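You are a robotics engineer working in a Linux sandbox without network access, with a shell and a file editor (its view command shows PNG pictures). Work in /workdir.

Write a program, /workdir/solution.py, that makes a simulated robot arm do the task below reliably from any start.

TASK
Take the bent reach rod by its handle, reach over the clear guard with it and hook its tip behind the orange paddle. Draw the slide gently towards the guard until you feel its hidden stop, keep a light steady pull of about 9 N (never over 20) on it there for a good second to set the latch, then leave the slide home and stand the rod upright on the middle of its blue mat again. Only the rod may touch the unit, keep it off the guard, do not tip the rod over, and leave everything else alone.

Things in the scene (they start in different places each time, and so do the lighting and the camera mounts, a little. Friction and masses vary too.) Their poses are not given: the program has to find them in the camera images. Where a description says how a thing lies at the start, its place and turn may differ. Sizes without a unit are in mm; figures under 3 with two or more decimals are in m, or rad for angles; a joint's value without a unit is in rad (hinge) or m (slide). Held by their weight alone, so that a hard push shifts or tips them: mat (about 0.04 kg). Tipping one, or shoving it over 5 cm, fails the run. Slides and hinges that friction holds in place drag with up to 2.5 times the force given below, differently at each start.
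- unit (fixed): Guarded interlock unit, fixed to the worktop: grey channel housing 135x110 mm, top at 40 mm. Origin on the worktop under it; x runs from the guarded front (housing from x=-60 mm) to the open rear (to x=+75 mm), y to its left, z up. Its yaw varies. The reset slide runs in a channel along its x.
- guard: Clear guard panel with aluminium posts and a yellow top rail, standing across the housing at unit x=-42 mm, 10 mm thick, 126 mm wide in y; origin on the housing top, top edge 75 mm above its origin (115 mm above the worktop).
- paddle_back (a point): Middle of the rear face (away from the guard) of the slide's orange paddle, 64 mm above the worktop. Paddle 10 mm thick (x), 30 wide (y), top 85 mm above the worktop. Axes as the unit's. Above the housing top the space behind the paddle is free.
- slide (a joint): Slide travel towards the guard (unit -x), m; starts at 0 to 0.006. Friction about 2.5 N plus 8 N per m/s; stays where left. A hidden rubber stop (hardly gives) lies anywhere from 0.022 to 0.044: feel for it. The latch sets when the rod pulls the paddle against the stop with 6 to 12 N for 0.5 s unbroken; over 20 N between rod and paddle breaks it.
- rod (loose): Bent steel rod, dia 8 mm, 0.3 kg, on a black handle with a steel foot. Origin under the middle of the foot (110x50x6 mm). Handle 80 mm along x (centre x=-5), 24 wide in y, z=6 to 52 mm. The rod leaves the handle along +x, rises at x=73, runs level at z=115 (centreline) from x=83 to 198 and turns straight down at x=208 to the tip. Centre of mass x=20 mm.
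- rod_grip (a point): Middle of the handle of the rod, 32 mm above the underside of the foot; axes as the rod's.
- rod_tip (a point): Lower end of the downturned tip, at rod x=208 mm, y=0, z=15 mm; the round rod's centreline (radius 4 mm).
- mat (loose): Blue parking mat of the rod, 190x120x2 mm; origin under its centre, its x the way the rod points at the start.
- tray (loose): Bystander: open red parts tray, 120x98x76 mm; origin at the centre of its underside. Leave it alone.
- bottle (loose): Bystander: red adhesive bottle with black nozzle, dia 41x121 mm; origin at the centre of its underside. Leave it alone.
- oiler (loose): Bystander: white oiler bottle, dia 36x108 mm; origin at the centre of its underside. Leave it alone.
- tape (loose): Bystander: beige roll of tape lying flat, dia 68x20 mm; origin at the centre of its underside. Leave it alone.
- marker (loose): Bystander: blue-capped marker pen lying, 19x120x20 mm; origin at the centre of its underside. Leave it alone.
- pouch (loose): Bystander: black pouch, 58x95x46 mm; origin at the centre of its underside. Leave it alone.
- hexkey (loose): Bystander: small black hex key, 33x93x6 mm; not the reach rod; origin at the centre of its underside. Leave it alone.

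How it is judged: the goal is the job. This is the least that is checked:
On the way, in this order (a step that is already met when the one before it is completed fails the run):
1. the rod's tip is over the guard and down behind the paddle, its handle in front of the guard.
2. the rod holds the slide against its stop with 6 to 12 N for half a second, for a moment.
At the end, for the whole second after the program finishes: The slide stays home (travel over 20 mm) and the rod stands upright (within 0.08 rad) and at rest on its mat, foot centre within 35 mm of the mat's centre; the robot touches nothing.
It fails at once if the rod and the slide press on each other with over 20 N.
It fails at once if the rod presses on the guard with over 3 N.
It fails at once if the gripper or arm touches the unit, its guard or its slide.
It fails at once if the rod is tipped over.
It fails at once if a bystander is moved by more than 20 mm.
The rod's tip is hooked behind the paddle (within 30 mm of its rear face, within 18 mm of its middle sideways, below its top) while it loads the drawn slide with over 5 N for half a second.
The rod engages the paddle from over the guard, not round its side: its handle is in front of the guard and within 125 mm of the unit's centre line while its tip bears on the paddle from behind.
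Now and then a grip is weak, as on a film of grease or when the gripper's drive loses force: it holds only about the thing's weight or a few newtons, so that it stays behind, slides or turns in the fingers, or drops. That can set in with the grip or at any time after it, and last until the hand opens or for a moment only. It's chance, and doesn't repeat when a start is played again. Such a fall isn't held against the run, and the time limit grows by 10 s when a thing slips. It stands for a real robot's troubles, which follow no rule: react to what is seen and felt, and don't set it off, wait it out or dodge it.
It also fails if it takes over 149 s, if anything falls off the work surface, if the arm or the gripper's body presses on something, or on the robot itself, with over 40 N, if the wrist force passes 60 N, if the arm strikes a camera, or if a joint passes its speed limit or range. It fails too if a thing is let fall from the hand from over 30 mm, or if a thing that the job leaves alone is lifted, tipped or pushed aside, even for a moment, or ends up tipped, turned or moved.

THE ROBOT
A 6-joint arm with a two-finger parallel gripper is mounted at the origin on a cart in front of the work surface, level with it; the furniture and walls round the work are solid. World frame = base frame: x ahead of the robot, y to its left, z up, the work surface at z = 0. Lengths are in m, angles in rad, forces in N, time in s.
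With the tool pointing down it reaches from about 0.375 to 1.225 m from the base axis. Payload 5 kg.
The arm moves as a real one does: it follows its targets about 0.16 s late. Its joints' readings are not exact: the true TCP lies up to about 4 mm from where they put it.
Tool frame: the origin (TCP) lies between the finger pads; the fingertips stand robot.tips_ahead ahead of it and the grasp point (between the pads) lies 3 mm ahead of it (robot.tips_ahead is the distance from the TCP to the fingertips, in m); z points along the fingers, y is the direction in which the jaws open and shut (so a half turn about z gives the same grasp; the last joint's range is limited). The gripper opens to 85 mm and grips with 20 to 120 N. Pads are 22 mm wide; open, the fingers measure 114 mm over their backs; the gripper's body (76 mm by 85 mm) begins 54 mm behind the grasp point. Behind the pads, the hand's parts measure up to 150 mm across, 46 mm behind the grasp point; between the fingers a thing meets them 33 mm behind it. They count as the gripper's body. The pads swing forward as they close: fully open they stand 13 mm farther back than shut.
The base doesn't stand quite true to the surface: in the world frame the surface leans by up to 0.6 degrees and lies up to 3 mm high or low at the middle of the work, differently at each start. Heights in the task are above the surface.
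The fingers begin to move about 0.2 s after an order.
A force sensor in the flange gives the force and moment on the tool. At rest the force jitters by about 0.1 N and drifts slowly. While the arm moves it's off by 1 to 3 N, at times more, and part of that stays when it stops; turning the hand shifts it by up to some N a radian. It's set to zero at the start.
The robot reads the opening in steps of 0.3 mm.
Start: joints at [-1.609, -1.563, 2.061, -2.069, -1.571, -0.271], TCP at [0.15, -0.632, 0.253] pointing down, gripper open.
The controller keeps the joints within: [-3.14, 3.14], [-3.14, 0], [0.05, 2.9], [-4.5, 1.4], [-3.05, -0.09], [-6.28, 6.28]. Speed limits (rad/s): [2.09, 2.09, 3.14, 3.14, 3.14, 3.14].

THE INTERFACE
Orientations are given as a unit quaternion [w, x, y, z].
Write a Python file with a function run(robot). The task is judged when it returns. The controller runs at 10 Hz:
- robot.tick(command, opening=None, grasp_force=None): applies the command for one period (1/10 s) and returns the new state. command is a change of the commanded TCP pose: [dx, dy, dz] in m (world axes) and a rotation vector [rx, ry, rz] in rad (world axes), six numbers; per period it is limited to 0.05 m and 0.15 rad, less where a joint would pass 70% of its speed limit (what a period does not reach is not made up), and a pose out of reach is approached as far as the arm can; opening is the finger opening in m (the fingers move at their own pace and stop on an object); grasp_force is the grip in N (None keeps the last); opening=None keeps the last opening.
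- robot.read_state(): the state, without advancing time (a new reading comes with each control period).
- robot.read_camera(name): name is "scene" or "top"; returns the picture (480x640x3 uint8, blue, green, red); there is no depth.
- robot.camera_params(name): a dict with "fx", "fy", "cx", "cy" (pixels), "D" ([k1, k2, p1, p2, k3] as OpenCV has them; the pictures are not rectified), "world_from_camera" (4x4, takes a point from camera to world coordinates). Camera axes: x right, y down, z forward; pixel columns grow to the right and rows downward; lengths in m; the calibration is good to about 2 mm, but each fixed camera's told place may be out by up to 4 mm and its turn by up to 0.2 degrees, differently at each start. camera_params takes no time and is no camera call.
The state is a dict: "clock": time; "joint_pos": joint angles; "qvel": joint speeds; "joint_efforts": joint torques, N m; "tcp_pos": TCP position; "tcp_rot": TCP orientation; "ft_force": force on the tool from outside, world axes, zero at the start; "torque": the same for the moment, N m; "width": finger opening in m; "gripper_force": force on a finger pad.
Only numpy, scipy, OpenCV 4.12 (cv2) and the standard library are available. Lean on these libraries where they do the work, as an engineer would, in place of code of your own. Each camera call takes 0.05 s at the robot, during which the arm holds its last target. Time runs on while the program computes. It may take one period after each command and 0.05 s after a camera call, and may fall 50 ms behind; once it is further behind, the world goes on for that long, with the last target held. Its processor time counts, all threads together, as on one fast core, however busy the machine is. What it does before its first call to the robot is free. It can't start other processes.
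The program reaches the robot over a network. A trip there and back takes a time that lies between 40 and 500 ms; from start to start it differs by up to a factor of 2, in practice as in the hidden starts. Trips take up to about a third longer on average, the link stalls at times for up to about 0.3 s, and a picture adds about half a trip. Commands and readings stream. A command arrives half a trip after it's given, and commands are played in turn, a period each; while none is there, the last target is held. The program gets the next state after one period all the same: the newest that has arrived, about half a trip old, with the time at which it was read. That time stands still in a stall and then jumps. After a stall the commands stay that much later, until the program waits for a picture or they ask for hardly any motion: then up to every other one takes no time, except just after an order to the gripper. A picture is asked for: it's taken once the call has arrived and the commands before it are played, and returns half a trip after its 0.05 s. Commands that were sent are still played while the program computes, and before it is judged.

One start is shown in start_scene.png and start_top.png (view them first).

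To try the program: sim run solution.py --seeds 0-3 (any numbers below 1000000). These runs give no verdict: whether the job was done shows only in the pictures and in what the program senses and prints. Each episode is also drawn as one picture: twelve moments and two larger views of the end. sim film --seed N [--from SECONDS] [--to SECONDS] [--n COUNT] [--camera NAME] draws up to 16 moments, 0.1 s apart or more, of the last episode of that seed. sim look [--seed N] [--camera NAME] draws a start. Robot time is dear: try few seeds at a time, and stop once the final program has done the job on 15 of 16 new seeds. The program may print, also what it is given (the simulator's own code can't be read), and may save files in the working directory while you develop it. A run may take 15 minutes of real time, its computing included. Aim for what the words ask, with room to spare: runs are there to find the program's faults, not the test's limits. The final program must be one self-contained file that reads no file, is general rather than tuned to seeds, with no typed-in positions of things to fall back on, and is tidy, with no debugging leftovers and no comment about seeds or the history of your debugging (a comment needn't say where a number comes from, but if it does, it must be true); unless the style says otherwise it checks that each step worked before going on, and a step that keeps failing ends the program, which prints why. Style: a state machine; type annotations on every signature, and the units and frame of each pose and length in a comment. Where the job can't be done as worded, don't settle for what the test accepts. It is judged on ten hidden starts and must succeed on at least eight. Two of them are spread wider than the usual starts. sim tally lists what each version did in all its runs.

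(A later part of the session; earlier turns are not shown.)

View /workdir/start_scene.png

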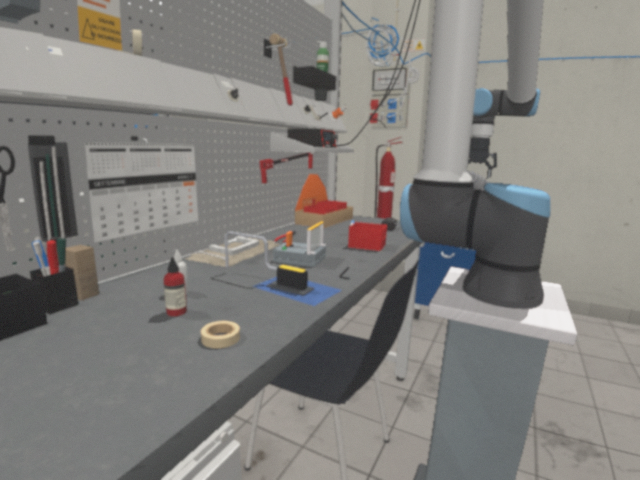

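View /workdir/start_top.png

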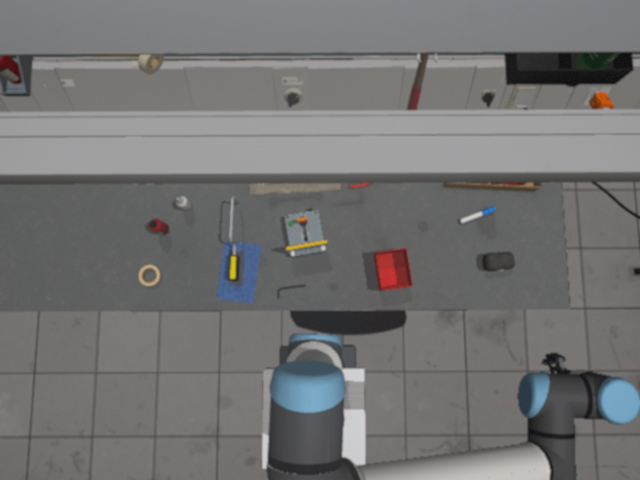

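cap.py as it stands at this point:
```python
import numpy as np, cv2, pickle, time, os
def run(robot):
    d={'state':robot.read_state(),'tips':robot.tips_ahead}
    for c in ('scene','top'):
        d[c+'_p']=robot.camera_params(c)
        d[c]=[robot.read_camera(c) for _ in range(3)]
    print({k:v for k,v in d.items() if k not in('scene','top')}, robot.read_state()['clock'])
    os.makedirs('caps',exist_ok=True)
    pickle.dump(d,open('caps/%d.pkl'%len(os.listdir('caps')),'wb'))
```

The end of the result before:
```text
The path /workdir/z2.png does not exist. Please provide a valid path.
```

```bash
cd /workdir; ls -lt --time-style=full-iso pics looks | head -70; sim look --seed 5 --camera top
```

```text
pics:
total 10500
-rw-r--r-- 1 agent agent 443404 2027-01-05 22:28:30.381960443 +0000 look_50.png
-rw-r--r-- 1 agent agent 350792 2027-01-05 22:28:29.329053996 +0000 look_49.png
-rw-r--r-- 1 agent agent 438915 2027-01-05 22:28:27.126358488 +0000 look_48.png
-rw-r--r-- 1 agent agent 342577 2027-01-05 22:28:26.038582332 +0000 look_47.png
-rw-r--r-- 1 agent agent 447803 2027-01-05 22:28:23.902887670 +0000 look_46.png
-rw-r--r-- 1 agent agent 342016 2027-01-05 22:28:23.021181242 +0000 look_45.png
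-rw-r--r-- 1 agent agent 440665 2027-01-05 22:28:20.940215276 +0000 look_44.png
-rw-r--r-- 1 agent agent 345066 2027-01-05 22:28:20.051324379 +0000 look_43.png
-rw-r--r-- 1 agent agent 440855 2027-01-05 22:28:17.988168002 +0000 look_42.png
-rw-r--r-- 1 agent agent 346712 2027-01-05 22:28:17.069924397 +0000 look_41.png
-rw-r--r-- 1 agent agent 436097 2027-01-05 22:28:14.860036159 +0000 look_40.png
-rw-r--r-- 1 agent agent 353092 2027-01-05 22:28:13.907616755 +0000 look_39.png
-rw-r--r-- 1 agent agent 441992 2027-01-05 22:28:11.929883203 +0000 look_38.png
-rw-r--r-- 1 agent agent 342996 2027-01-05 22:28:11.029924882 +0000 look_37.png
-rw-r--r-- 1 agent agent 445702 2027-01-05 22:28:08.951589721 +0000 look_36.png
-rw-r--r-- 1 agent agent 350533 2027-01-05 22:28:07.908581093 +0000 look_35.png
-rw-r--r-- 1 agent agent 445940 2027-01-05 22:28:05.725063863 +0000 look_34.png
-rw-r--r-- 1 agent agent 350619 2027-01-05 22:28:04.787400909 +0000 look_33.png
-rw-r--r-- 1 agent agent 432405 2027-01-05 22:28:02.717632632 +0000 look_32.png
-rw-r--r-- 1 agent agent 354680 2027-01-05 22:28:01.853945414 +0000 look_31.png
-rw-r--r-- 1 agent agent 440033 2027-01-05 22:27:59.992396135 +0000 look_30.png
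-rw-r--r-- 1 agent agent 340994 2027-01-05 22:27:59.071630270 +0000 look_29.png
-rw-r--r-- 1 agent agent 441767 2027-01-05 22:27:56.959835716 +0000 look_28.png
-rw-r--r-- 1 agent agent 350070 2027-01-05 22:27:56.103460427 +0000 look_27.png
-rw-r--r-- 1 agent agent 447451 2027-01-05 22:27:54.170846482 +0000 look_26.png
-rw-r--r-- 1 agent agent 352338 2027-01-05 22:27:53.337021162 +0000 look_25.png
-rw-r--r-- 1 agent agent 432243 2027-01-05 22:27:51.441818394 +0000 look_24.png

looks:
total 8864
-rw-r--r-- 1 agent agent 342496 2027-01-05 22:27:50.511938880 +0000 top_23.png
-rw-r--r-- 1 agent agent 442967 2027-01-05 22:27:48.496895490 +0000 top_22.png
-rw-r--r-- 1 agent agent 354222 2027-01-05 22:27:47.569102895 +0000 top_21.png
-rw-r--r-- 1 agent agent 439104 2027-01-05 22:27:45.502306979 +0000 top_20.png
-rw-r--r-- 1 agent agent 354945 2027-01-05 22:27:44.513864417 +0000 top_19.png
-rw-r--r-- 1 agent agent 438593 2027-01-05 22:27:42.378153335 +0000 top_18.png
-rw-r--r-- 1 agent agent 346486 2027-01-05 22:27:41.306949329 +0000 top_17.png
-rw-r--r-- 1 agent agent 439925 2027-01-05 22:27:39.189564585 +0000 top_16.png
-rw-r--r-- 1 agent agent 345175 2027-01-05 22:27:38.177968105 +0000 top_15.png
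-rw-r--r-- 1 agent agent 447924 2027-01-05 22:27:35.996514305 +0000 top_14.png
-rw-r--r-- 1 agent agent 351938 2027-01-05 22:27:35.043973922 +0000 top_13.png
-rw-r--r-- 1 agent agent 440679 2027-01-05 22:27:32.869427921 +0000 top_12.png
-rw-r--r-- 1 agent agent 344280 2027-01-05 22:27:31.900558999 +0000 top_11.png
-rw-r--r-- 1 agent agent 441704 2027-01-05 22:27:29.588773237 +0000 top_10.png
-rw-r--r-- 1 agent agent 343036 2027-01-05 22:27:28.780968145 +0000 top_9.png
-rw-r--r-- 1 agent agent 447947 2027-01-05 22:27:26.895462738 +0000 top_8.png
-rw-r--r-- 1 agent agent 351525 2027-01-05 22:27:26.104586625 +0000 top_7.png
-rw-r--r-- 1 agent agent 441060 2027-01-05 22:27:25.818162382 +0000 top_6.png
-rw-r--r-- 1 agent agent 344966 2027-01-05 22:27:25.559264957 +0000 top_5.png
-rw-r--r-- 1 agent agent 433278 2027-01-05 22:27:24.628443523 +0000 top_4.png
-rw-r--r-- 1 agent agent 344529 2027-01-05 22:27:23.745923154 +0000 top_3.png
-rw-r--r-- 1 agent agent 351525 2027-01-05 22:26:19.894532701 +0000 top_2.png
-rw-r--r-- 1 agent agent 441060 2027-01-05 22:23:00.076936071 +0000 top_1.png
picture: /workdir/pics/look_51.png
```

```bash
cd /workdir; mkdir -p L; python3 -c "
import cv2,numpy as np,shutil
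def f(n): return f'looks/top_{n}.png' if n<24 else f'pics/look_{n}.png'
for s in range(24):
    shutil.move(f(3+2*s),f'L/top_{s}.png');shutil.move(f(4+2*s),f'L/scene_{s}.png')
T=[cv2.imread(f'L/top_{s}.png')[160:330,120:540] for s in range(24)]
cv2.imwrite('z.png',np.vstack([np.hstack(T[i:i+4]) for i in range(0,24,4)]))
T=[cv2.resize(cv2.imread(f'L/scene_{s}.png')[180:360,140:440],None,fx=1.4,fy=1.4) for s in range(24)]
cv2.imwrite('z2.png',np.vstack([np.hstack(T[i:i+4]) for i in range(0,24,4)]))"; rm -r looks
```

View /workdir/z.png

View /workdir/z2.png

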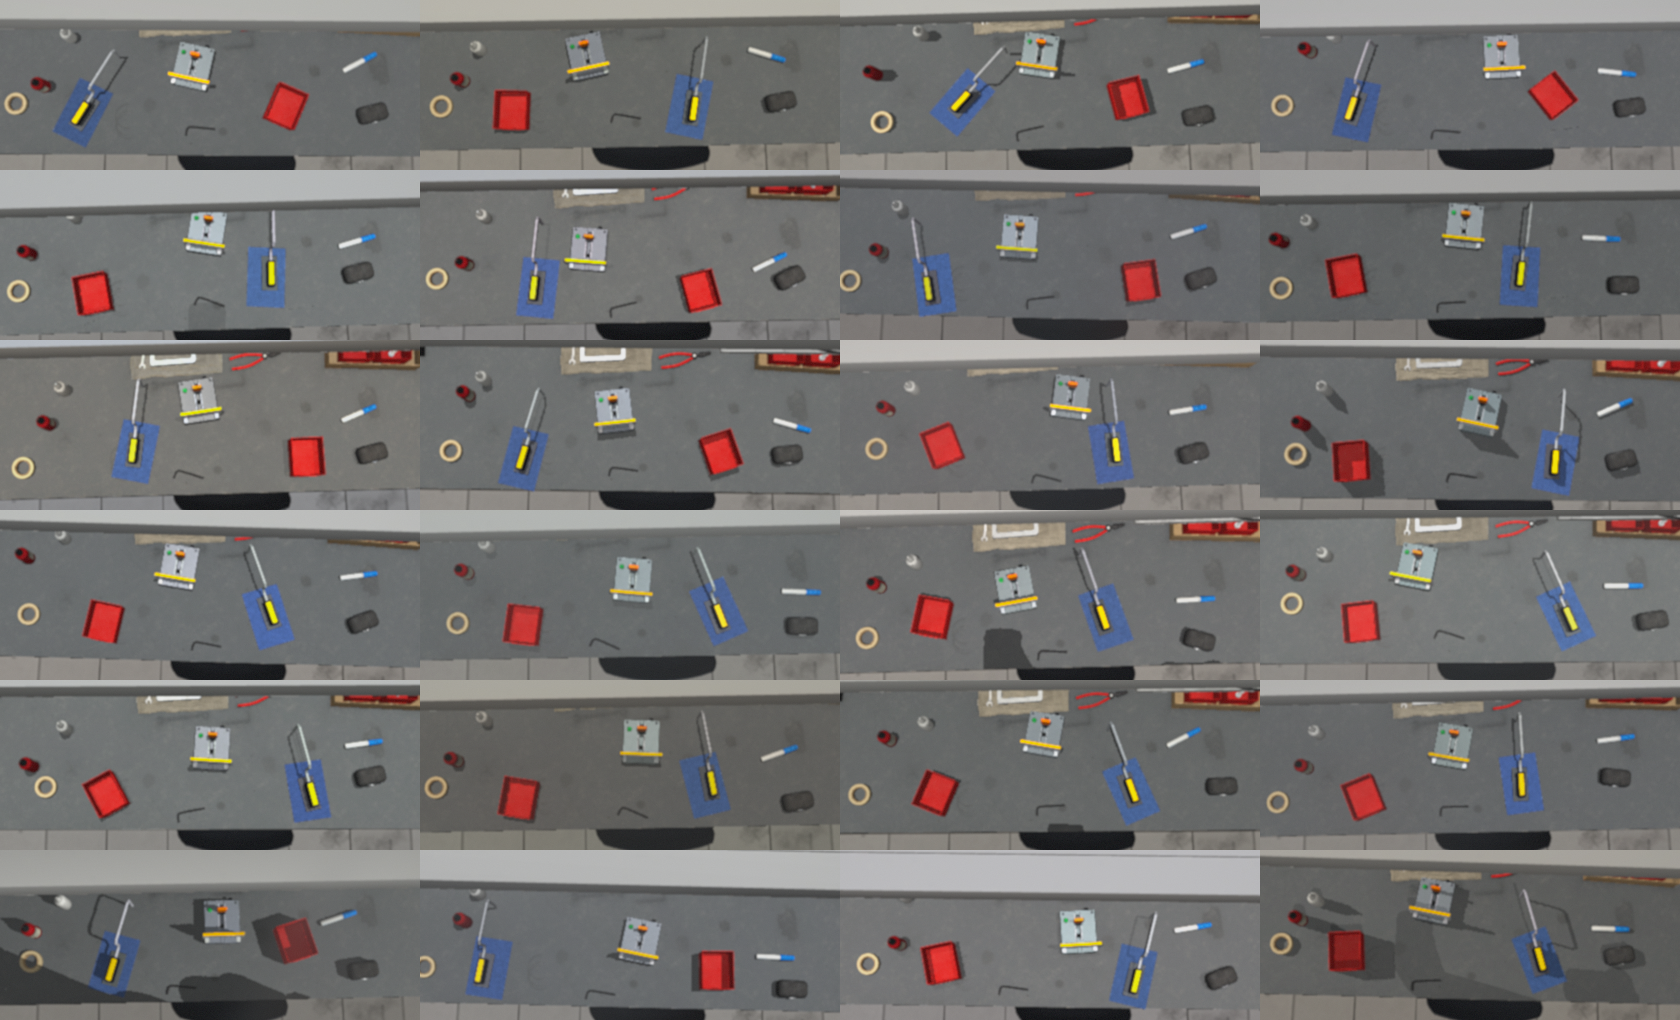

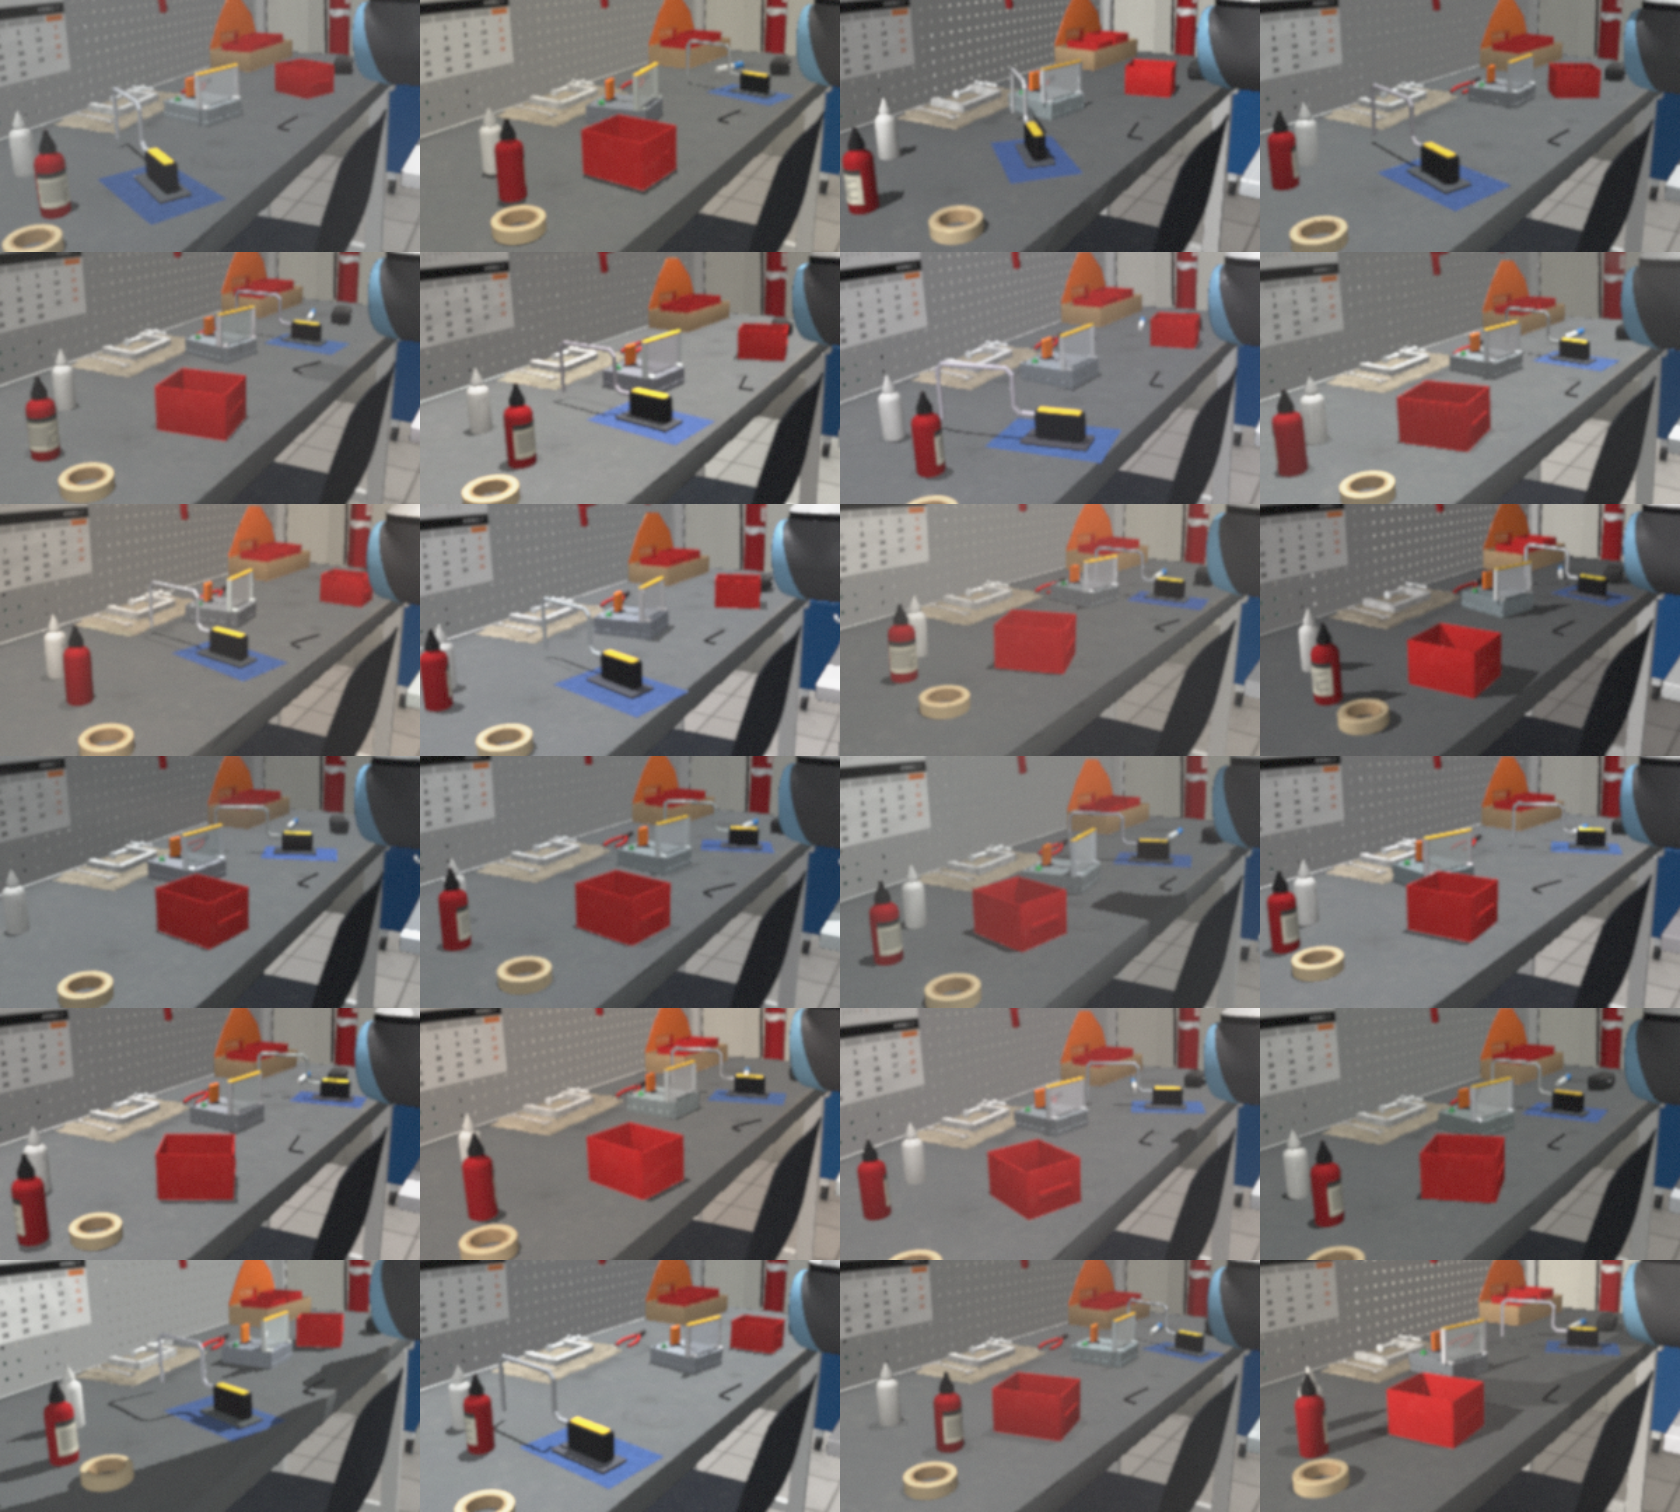

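```bash
cd /workdir; cat > cap.py <<'E'
import pickle
def run(robot):
    d={}
    for c in ('scene','top'):
        d[c+'_p']=robot.camera_params(c)
        d[c]=[robot.read_camera(c)]
    print(robot.tick([0]*6)['clock'])
    pickle.dump(d,open('caps/last.pkl','wb'))
E
for s in 2 4 5 11 14 20 23; do sim run cap.py --seeds $s | sed -n '1p;4p'; mv caps/last.pkl caps/$s.pkl; done
cat > rect.py <<'E'
import pickle,cv2,numpy as np
def proj(p,X):
    T=np.linalg.inv(p['world_from_camera']);c=X@T[:3,:3].T+T[:3,3];n=c[...,:2]/c[...,2:];r=(n**2).sum(-1,keepdims=True)
    return n*(1+p['D'][0]*r)*[p['fx'],p['fy']]+[p['cx'],p['cy']]
rows=[]
for s in (0,2,4,5,11,14,20,23):
    d=pickle.load(open(f'caps/{s}.pkl','rb'));p=d['top_p']
    print(s,p['world_from_camera'][:3,3],p['fx'],d['scene_p']['world_from_camera'][:3,3])
    x,y=np.meshgrid(np.arange(.8,.33,-.002),np.arange(.5,-.5,-.002),indexing='ij')
    uv=proj(p,np.stack([x,y,0*x+.05],-1)).astype('f4')
    im=cv2.remap(d['top'][0],uv,None,cv2.INTER_CUBIC);f=im.astype('f4');b,g,r=cv2.split(f)
    ye=(np.minimum(r,g)-b)/(r+20);o=(r-g)/(r+20);bl=(b-r)/(b+20)
    rows.append(np.hstack([im,np.clip(np.dstack([bl,ye,o])*350,0,255).astype('u1')]))
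cv2.imwrite('z.png',np.hstack([np.vstack(rows[:4]),np.vstack(rows[4:])]))
E
python3 rect.py
```

View /workdir/z.png

```text
seed 2: ran (2.62 s)
    1.0
seed 4: ran (3.26 s)
    1.4417
seed 5: ran (2.53 s)
    0.9167
seed 11: ran (2.92 s)
    1.2083
seed 14: ran (2.78 s)
    1.1
seed 20: ran (3.23 s)
    1.45
seed 23: ran (3.26 s)
    1.4417
0 [ 0.33919138 -0.01530156  1.58101052] 497.20093097297627 [0.00396603 0.93592163 0.33619769]
2 [ 0.32286745 -0.03562734  1.6009476 ] 497.20093097297627 [-7.15175777e-04  9.33500639e-01  3.43758720e-01]
4 [ 0.35219544 -0.01667297  1.57691829] 497.20093097297627 [0.01758272 0.9591347  0.3568645 ]
5 [ 0.31703695 -0.03266815  1.60137911] 497.20093097297627 [0.00991804 0.96130582 0.33788226]
11 [ 0.31263546 -0.0151897   1.56887278] 497.20093097297627 [-0.00976484  0.96211376  0.34247161]
14 [ 0.30951857 -0.01902321  1.57120116] 497.20093097297627 [0.00858345 0.95294764 0.3217675 ]
20 [ 0.3372238  -0.00225582  1.59684108] 497.20093097297627 [-0.00821936  0.946641    0.31872114]
23 [ 0.31829742 -0.0085249   1.60393954] 497.20093097297627 [1.25826740e-05 9.33410656e-01 3.31013606e-01]
```

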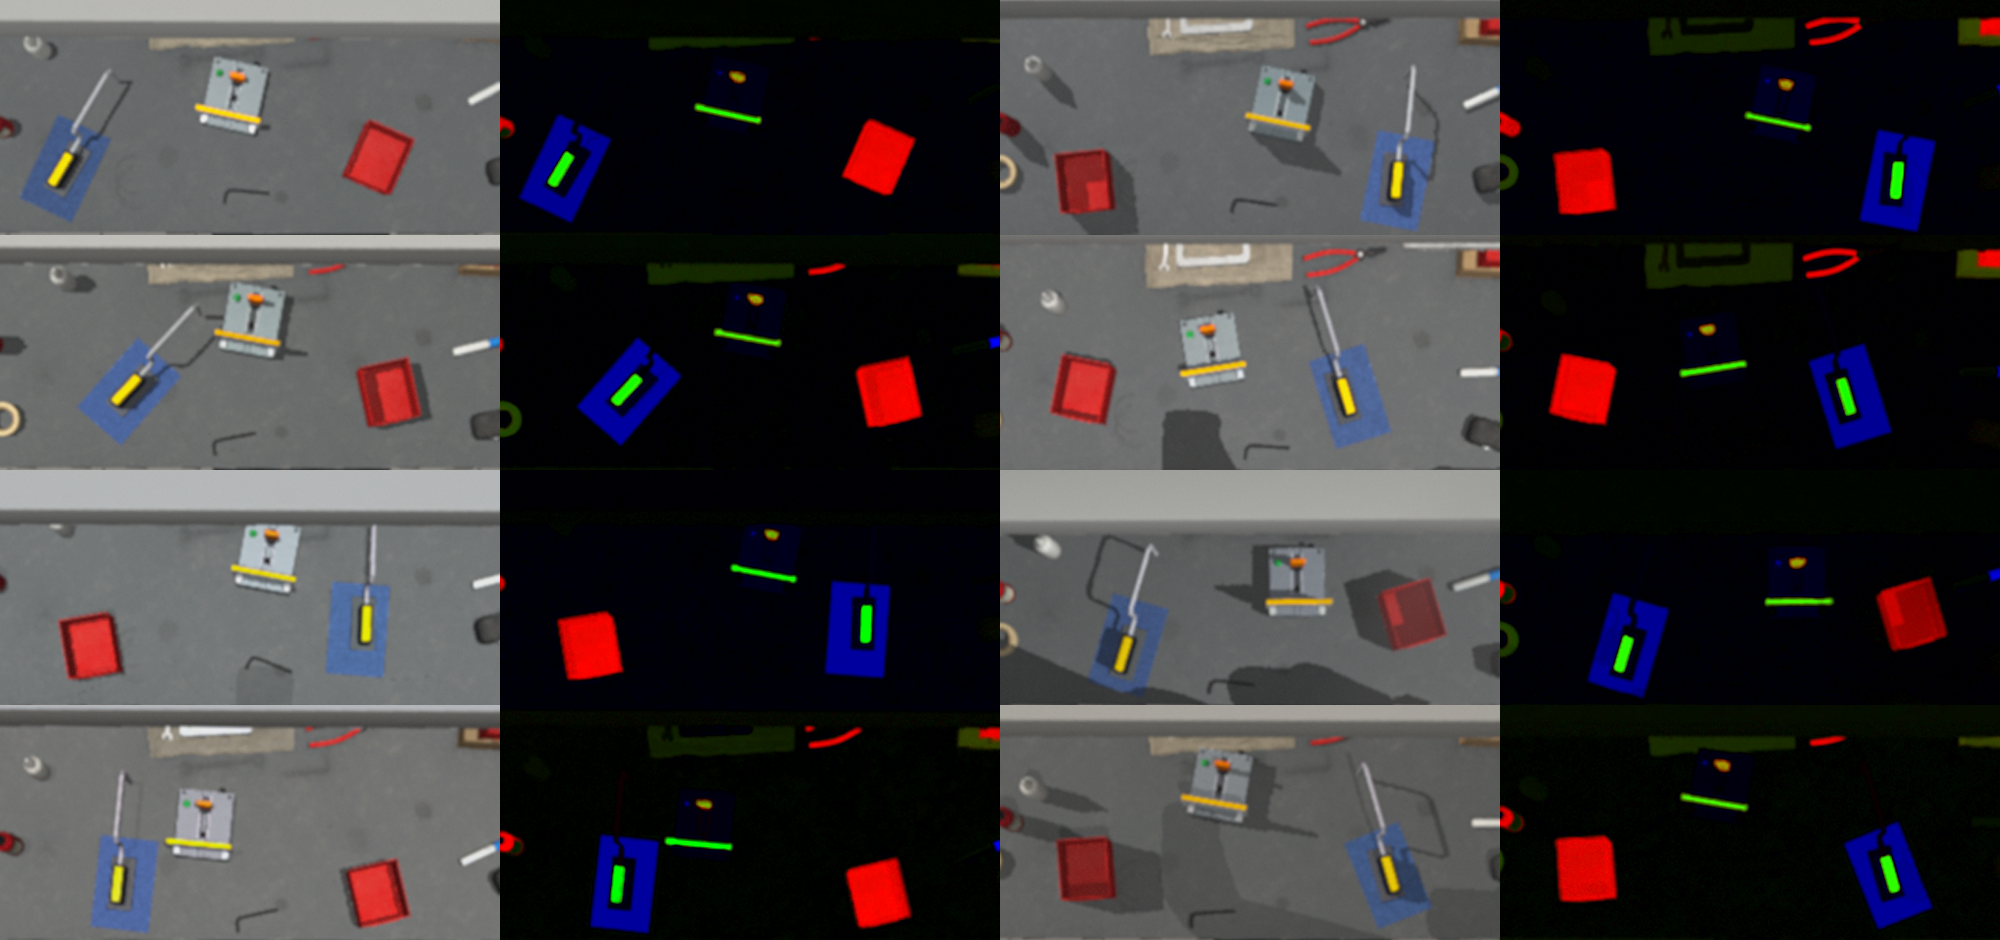

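```bash
cd /workdir; cat > v0.py <<'E'
import pickle,cv2,numpy as np
from scipy.spatial.transform import Rotation as R
from scipy.ndimage import map_coordinates
class Cam:
    def __init__(s,p):
        s.K=np.array([[p['fx'],0,p['cx']],[0,p['fy'],p['cy']],[0,0,1]]);s.D=np.array(p['D'],float);s.T=np.array(p['world_from_camera'])
    def proj(s,X):
        X=np.asarray(X,float);c=(X.reshape(-1,3)-s.T[:3,3])@s.T[:3,:3]
        return cv2.projectPoints(c,np.zeros(3),np.zeros(3),s.K,s.D)[0].reshape(X.shape[:-1]+(2,))
    def back(s,uv,z):
        n=cv2.undistortPoints(np.asarray(uv,float).reshape(-1,1,2),s.K,s.D)[:,0];d=np.c_[n,np.ones(len(n))]@s.T[:3,:3].T
        return s.T[:3,3]+d*((z-s.T[2,3])/d[:,2:])
def blobs(mask,w,cam,z):
    n,l,st,_=cv2.connectedComponentsWithStats(mask.astype('u1'))
    for i in range(1,n):
        if st[i,4]<10: continue
        v,u=np.nonzero(cv2.dilate((l==i).astype('u1'),np.ones((5,5))))
        P=cam.back(np.c_[u,v],z)[:,:2];ww=np.clip(w[v,u]-.1*w[v,u].max(),0,None)
        c=np.average(P,0,ww);e,V=np.linalg.eigh(np.cov(P.T,aweights=ww))
        if .3<c[0]<.8 and abs(c[1])<.5: yield c,np.sqrt(12*e[::-1]),V[:,1]
def find(im,cam):
    b,g,r=cv2.split(im.astype('f4'));ye=np.minimum(r,g)-b
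    m=(ye/(r+20)>.4)&(g>.65*r)
    h=[x for x in blobs(m,ye,cam,.055) if .055<x[1][0]<.095][0]
    ra=[x for x in blobs(m,ye,cam,.115) if .105<x[1][0]<.15][0]
    o=[x for x in blobs(((r-g)/(r+20)>.25)&((g-b)/(r+20)>.15)&(g<.65*r),r-g,cam,.08) if x[1][0]<.05][0]
    a=h[2]*np.sign(h[2][0]);n=np.array([ra[2][1],-ra[2][0]]);n*=np.sign(n[0])
    return h,ra,o,a,n
def pose(c,a,z=0):
    T=np.eye(4);T[:2,:2]=[[a[0],-a[1]],[a[1],a[0]]];T[:3,3]=[*c,z];return T
def tr(T,P): return np.asarray(P)@T[:3,:3].T+T[:3,3]
def box(x0,x1,y,z0,z1):
    q=[(x0,-y),(x1,-y),(x1,y),(x0,y),(x0,-y)]
    return [np.array([(*p,z) for p in q])/1e3 for z in(z0,z1)]+[np.array([(*p,z0),(*p,z1)])/1e3 for p in q]
ROD=[np.array([(35,0,32),(63,0,32),(73,0,42),(73,0,105),(83,0,115),(198,0,115),(208,0,105),(208,0,15)])/1e3]+box(-45,35,12,6,52)
def view(im,cam,T,L,k=6,w=84):
    c=np.round(cam.proj(tr(T,(np.vstack(L).max(0)+np.vstack(L).min(0))/2))).astype(int)-w//2
    o=cv2.resize(im[c[1]:c[1]+w,c[0]:c[0]+w],None,fx=k,fy=k,interpolation=cv2.INTER_CUBIC)
    for l in L: cv2.polylines(o,[np.round((cam.proj(tr(T,l))-c+.5)*k-.5).astype('i4')],False,(255,0,255),1)
    return o
if __name__=='__main__':
  rows=[]
  for s in (0,2,4,5,11,14,20,23):
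    d=pickle.load(open(f'caps/{s}.pkl','rb'));cams={c:Cam(d[c+'_p']) for c in('top','scene')}
    h,ra,o,a,n=find(d['top'][0],cams['top'])
    U=pose(ra[0]+.042*n,n);Ro=pose(h[0]+.005*a,a,.002);pp=(o[0]-U[:2,3])@U[:2,:2]*1e3
    print(s,*[np.round(x*1e3,1) for x in(h[0],h[1],U[:2,3],ra[1],pp,o[1])],np.degrees([np.arcsin(a[1]),np.arcsin(n[1])]).round(1))
    UL=box(-60,75,55,0,40)+box(-47,-37,63,40,115)+box(pp[0]-5,pp[0]+5,15,43,85)
    rows.append(np.hstack([view(d[c][0],cams[c],T,L,k,w) for T,L,k,w in((Ro,ROD,5,96),(U,UL,8,60)) for c in cams]))
  cv2.imwrite('z.png',np.vstack([rows[i] for i in(0,2,3,5)]))
E
python3 v0.py
```

View /workdir/z.png

```text
0 [461.9 378.7] [70.  17.9] [604.2  34.2] [127.3  10.2] [38917.6  -643.9] [29.8 17.1] [-30.7 -12.4]
2 [490.9 247.4] [69.8 18.2] [625.2  -2.1] [127.3  10.1] [42875.6  -729.4] [28.6 17.2] [-43.3 -10.4]
4 [ 492.6 -231. ] [70.2 18. ] [624.7 -33.5] [126.5   9.9] [42337.4  -637.9] [28.2 16.3] [ -2.3 -10.8]
5 [443.1 265.5] [69.2 18.4] [556.4  95.2] [125.5  10.3] [40870.8 -1163.2] [29.6 15. ] [-5.8 -5.6]
11 [ 440.4 -292.4] [69.8 19.1] [588.1 -62.2] [126.3   9.8] [40059.3   474.9] [27.4 16.8] [ -5.6 -11.8]
14 [ 478. -191.] [69.9 18.3] [565.2  78.4] [125.7  10.5] [42006.5 -1228.5] [29.2 17.7] [16.8  9.1]
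20 [432.4 253.1] [69.3 18.8] [571.2 -90.8] [122.9  10.4] [40053.9 -2476. ] [30.2 16.9] [-16.7   0.4]
23 [ 462.9 -278.6] [69.9 19. ] [635.4  62.2] [125.   10.4] [40228.7  -291.6] [29.8 17.2] [ 16.3 -10. ]
```

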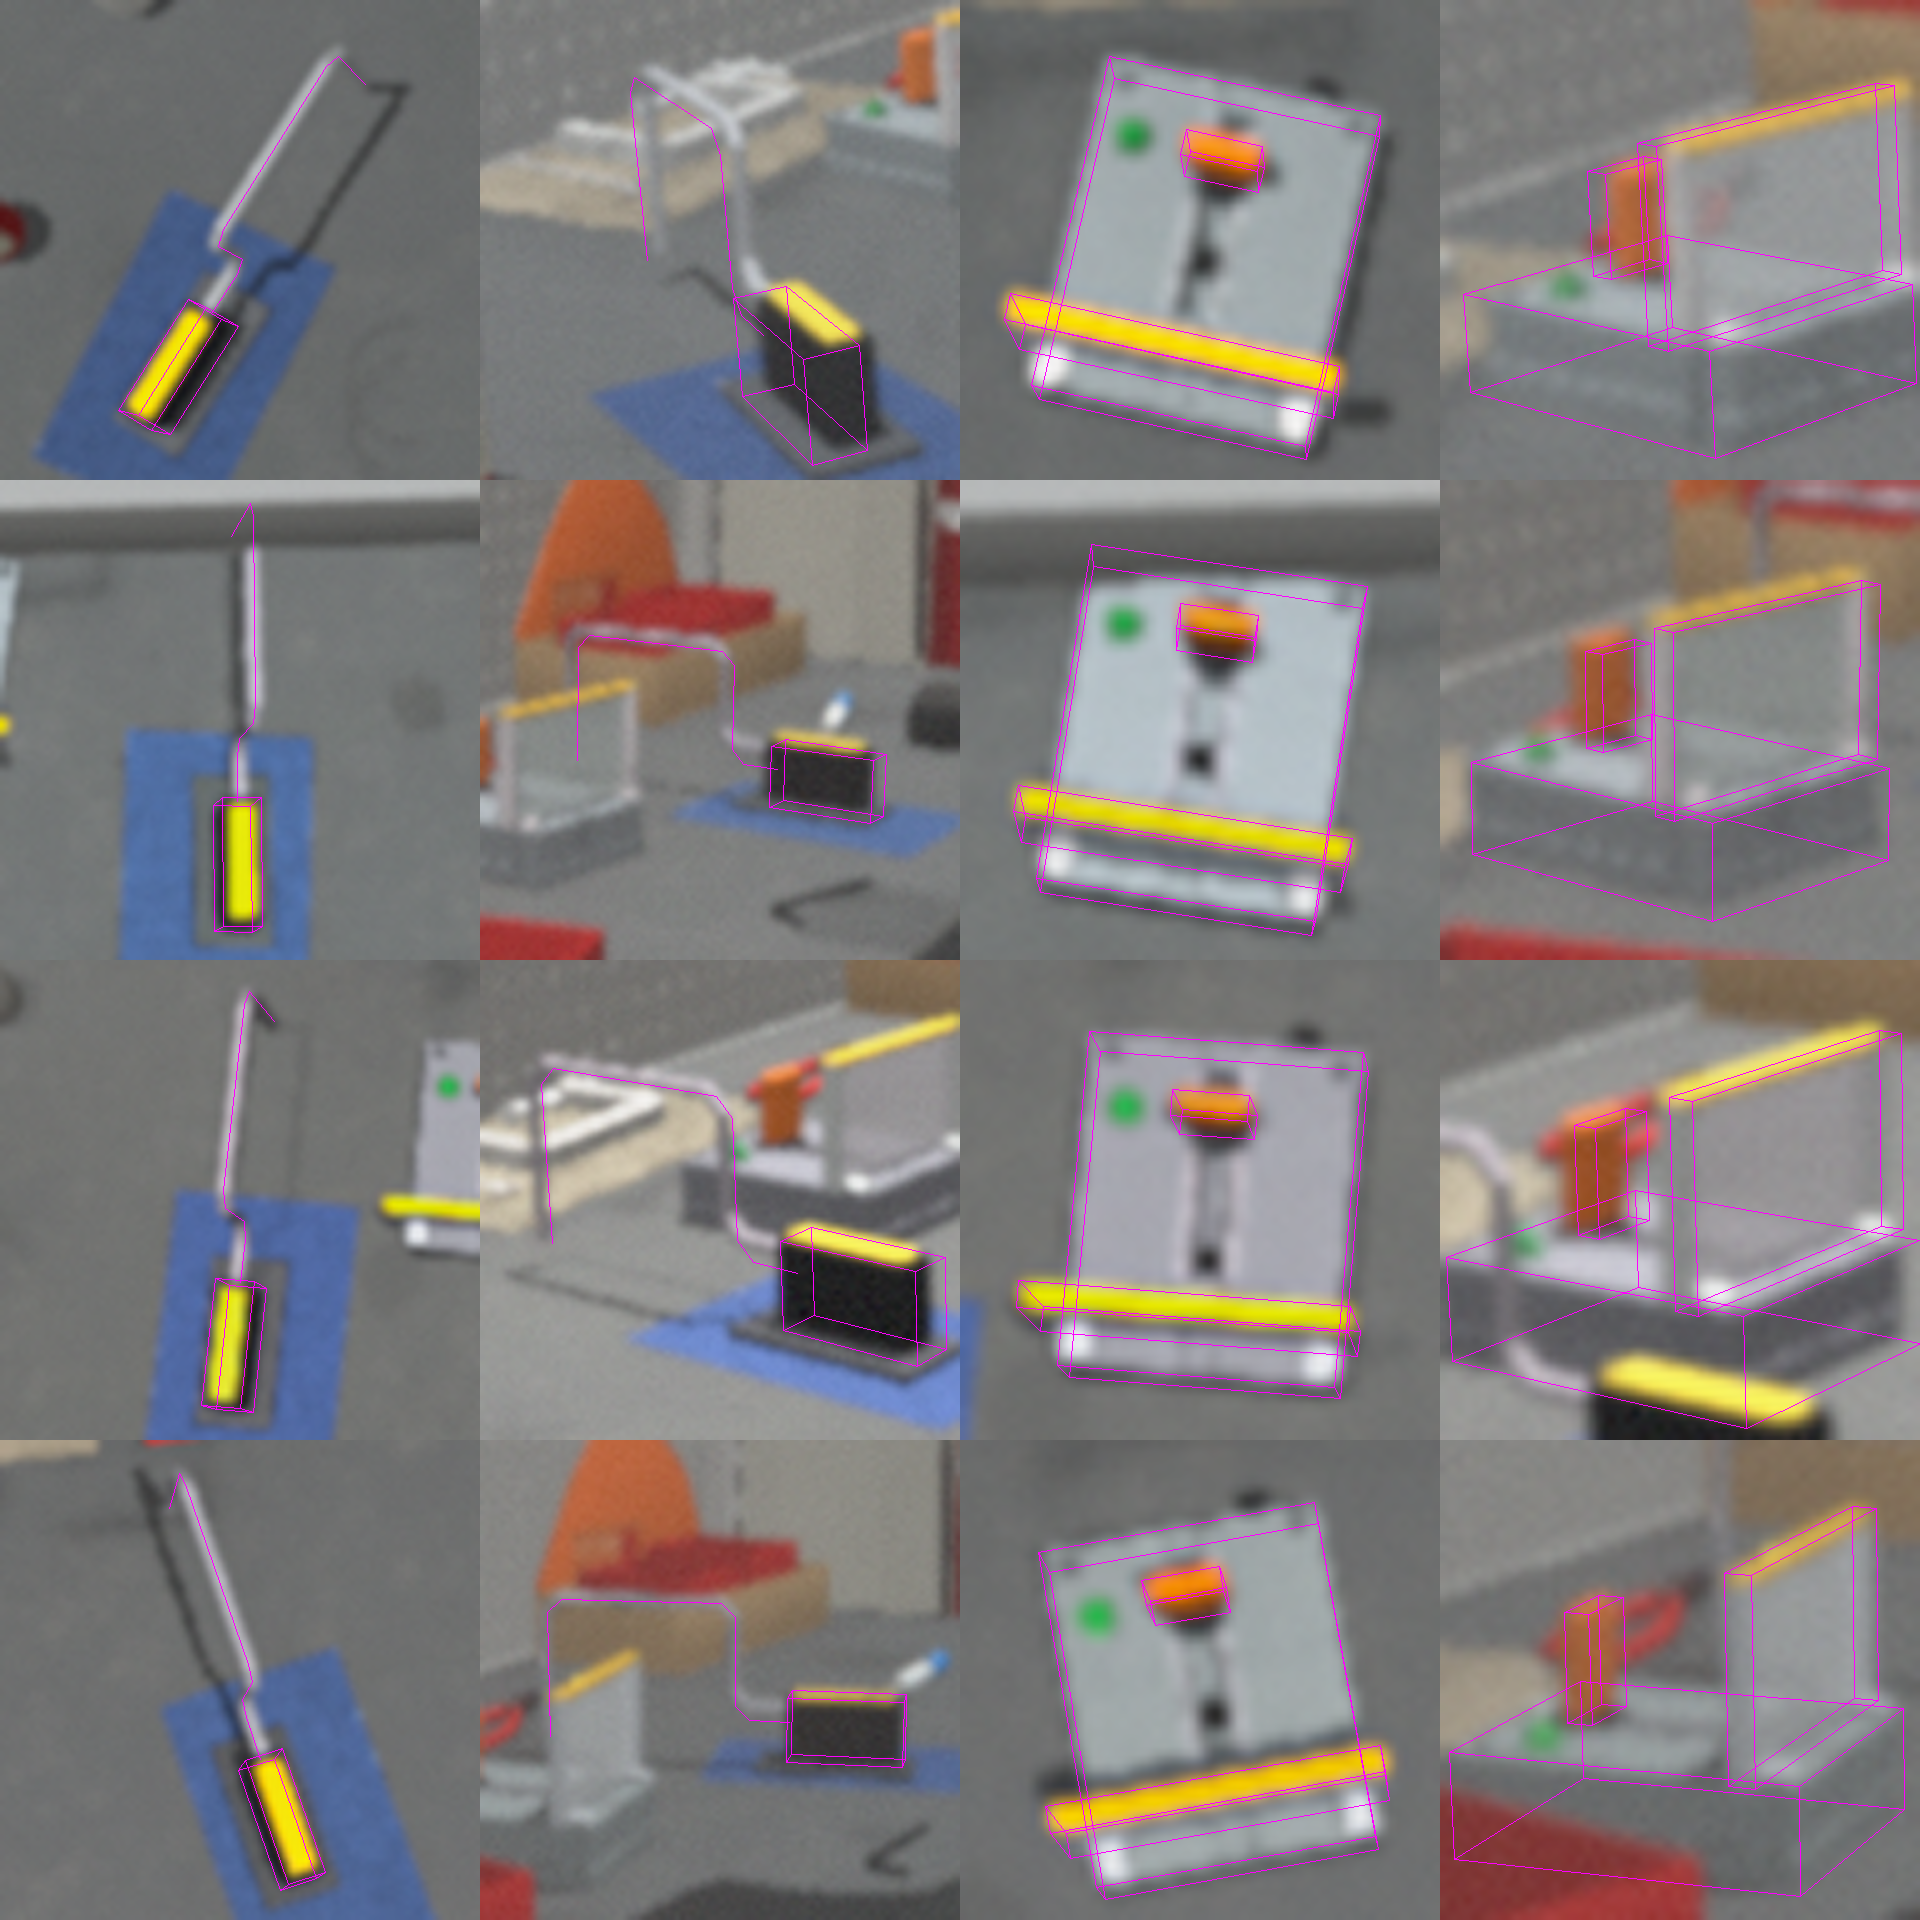

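```bash
cd /workdir; (sed '/^if __name__/,$d' v0.py; cat <<'E'
def run(robot):
    cams={c:Cam(robot.camera_params(c)) for c in('top','scene')}
    log=[];pics={};S={'s':robot.read_state(),'tag':''}
    def snap(n):
        pics[n]={c:robot.read_camera(c) for c in cams};pics[n]['s']=robot.read_state()
    snap('start');h,ra,o,a,n=find(pics['start']['top'],cams['top'])
    s=S['s'];q=s['tcp_rot'];cur=np.r_[s['tcp_pos'],2*np.arctan2(q[2],q[1])]
    def tick(t,**k):
        d=t-cur;cur[:]=t;S['s']=robot.tick([*d[:3],0,0,d[3]],**k);log.append({**S['s'],'cmd':cur.copy(),'tag':S['tag']});return S['s']
    def wait(k,**kw): return np.mean([tick(cur.copy(),**kw)['ft_force'] for _ in range(k)][-3:],0)
    def go(t,T,tag):
        S['tag']=tag;c=cur.copy();N=int(T*10)
        for i in range(1,N+1):
            u=i/N;tick(c+(np.array(t)-c)*u**3*(10-15*u+6*u*u))
    g=h[0]+.02*a;ya=np.arctan2(a[1],a[0]);yu=np.arctan2(n[1],n[0]);U=ra[0]+.042*n
    try:
        go([.46,-.3,.25,-.4],2.5,'a');go([*g,.2,ya],3,'b');wait(8);snap('above')
        go([*g,.041,ya],2.5,'down');wait(12);snap('pre');S['tag']='close';wait(25,opening=0.,grasp_force=80);snap('closed')
        go([*g,.056,ya],1,'lift0');wait(15)
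        go([*g,.16,ya],1.5,'lift');wait(15);snap('lifted')
        e=U+(.062-.189)*n
        go([*e,.16,yu],2.5,'trav');wait(15);snap('hover')
        go([*e,.082,yu],2,'lower');f0=wait(15);snap('hooked');S['tag']='pull'
        d=np.r_[-n,0,0];
        for i in range(500):
            s=tick(cur+d*.00015);f=(s['ft_force']-f0)[:2]@n
            if f>8.5: break
        S['tag']='hold';wait(20);snap('hold')
        go(cur-d*.008,2,'back');wait(15);snap('back')
        go([*cur[:2],.16,yu],1.5,'up');go([*g,.16,ya],2.5,'ret');go([*g,.05,ya],2,'dn');f0=wait(12);S['tag']='touch'
        for i in range(70):
            s=tick(cur-[0,0,.0002,0])
            if s['ft_force'][2]-f0[2]>3: break
        wait(10);S['tag']='open';wait(15,opening=.085);go([*g,.2,ya],2,'leave');wait(10);snap('end')
    finally:
        pickle.dump((log,pics,{c:robot.camera_params(c) for c in cams},n),open('exp.pkl','wb'))
E
) > exp.py; time sim run exp.py --seeds 5; python3 -c "import matplotlib"
```

```text
seed 5: stopped at 95.90 s: the force at the wrist passed 60 N (95.9 s)
  peaks (forces smoothed over 0.04 s; joint_speed as a share of its limit): {'wrist_N': 74.89, 'joint_speed': 0.36}
seed 5 drawn, picture: /workdir/pics/film_9_5.png
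1 run

real	1m9.818s
user	0m0.019s
sys	0m0.007s
Traceback (most recent call last):
  File "<string>", line 1, in <module>
    import matplotlib
ModuleNotFoundError: No module named 'matplotlib'
```

View /workdir/pics/film_9_5.png

```bash
cd /workdir; ls; cat > show.py <<'E'
import pickle,numpy as np,sys
np.set_printoptions(suppress=True,linewidth=200)
log=pickle.load(open('exp.pkl','rb'))[0]
for i,s in enumerate(log):
    if i%(10 if s['tag'] in('pull','a','b') else 4)==0: print(i,s['tag'],'%.2f'%s['clock'],(s['cmd'][:3]*1e3).round(1),((s['tcp_pos']-s['cmd'][:3])*1e3).round(1),s['ft_force'].round(1),s['torque'].round(3),round(s['width']*1e3,1),round(s['gripper_force']))
E
python3 show.py
```

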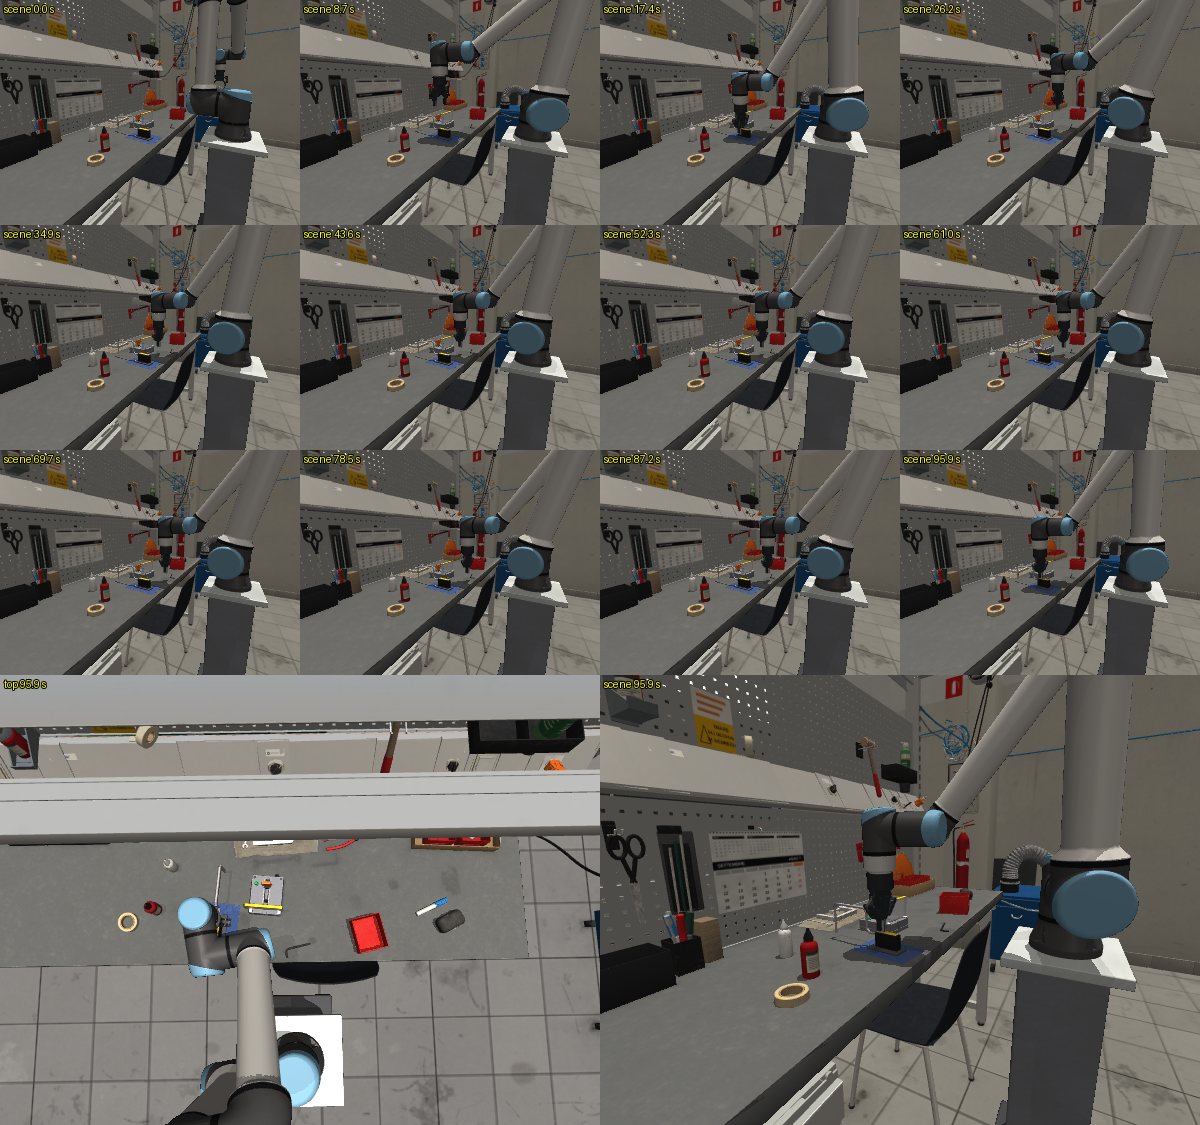

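```text
L
cap.py
caps
exp.py
pics
rect.py
start_scene.png
start_top.png
v0.py
z.png
z2.png
Traceback (most recent call last):
  File "/workdir/show.py", line 3, in <module>
    log=pickle.load(open('exp.pkl','rb'))[0]
                    ~~~~^^^^^^^^^^^^^^^^
FileNotFoundError: [Errno 2] No such file or directory: 'exp.pkl'
```

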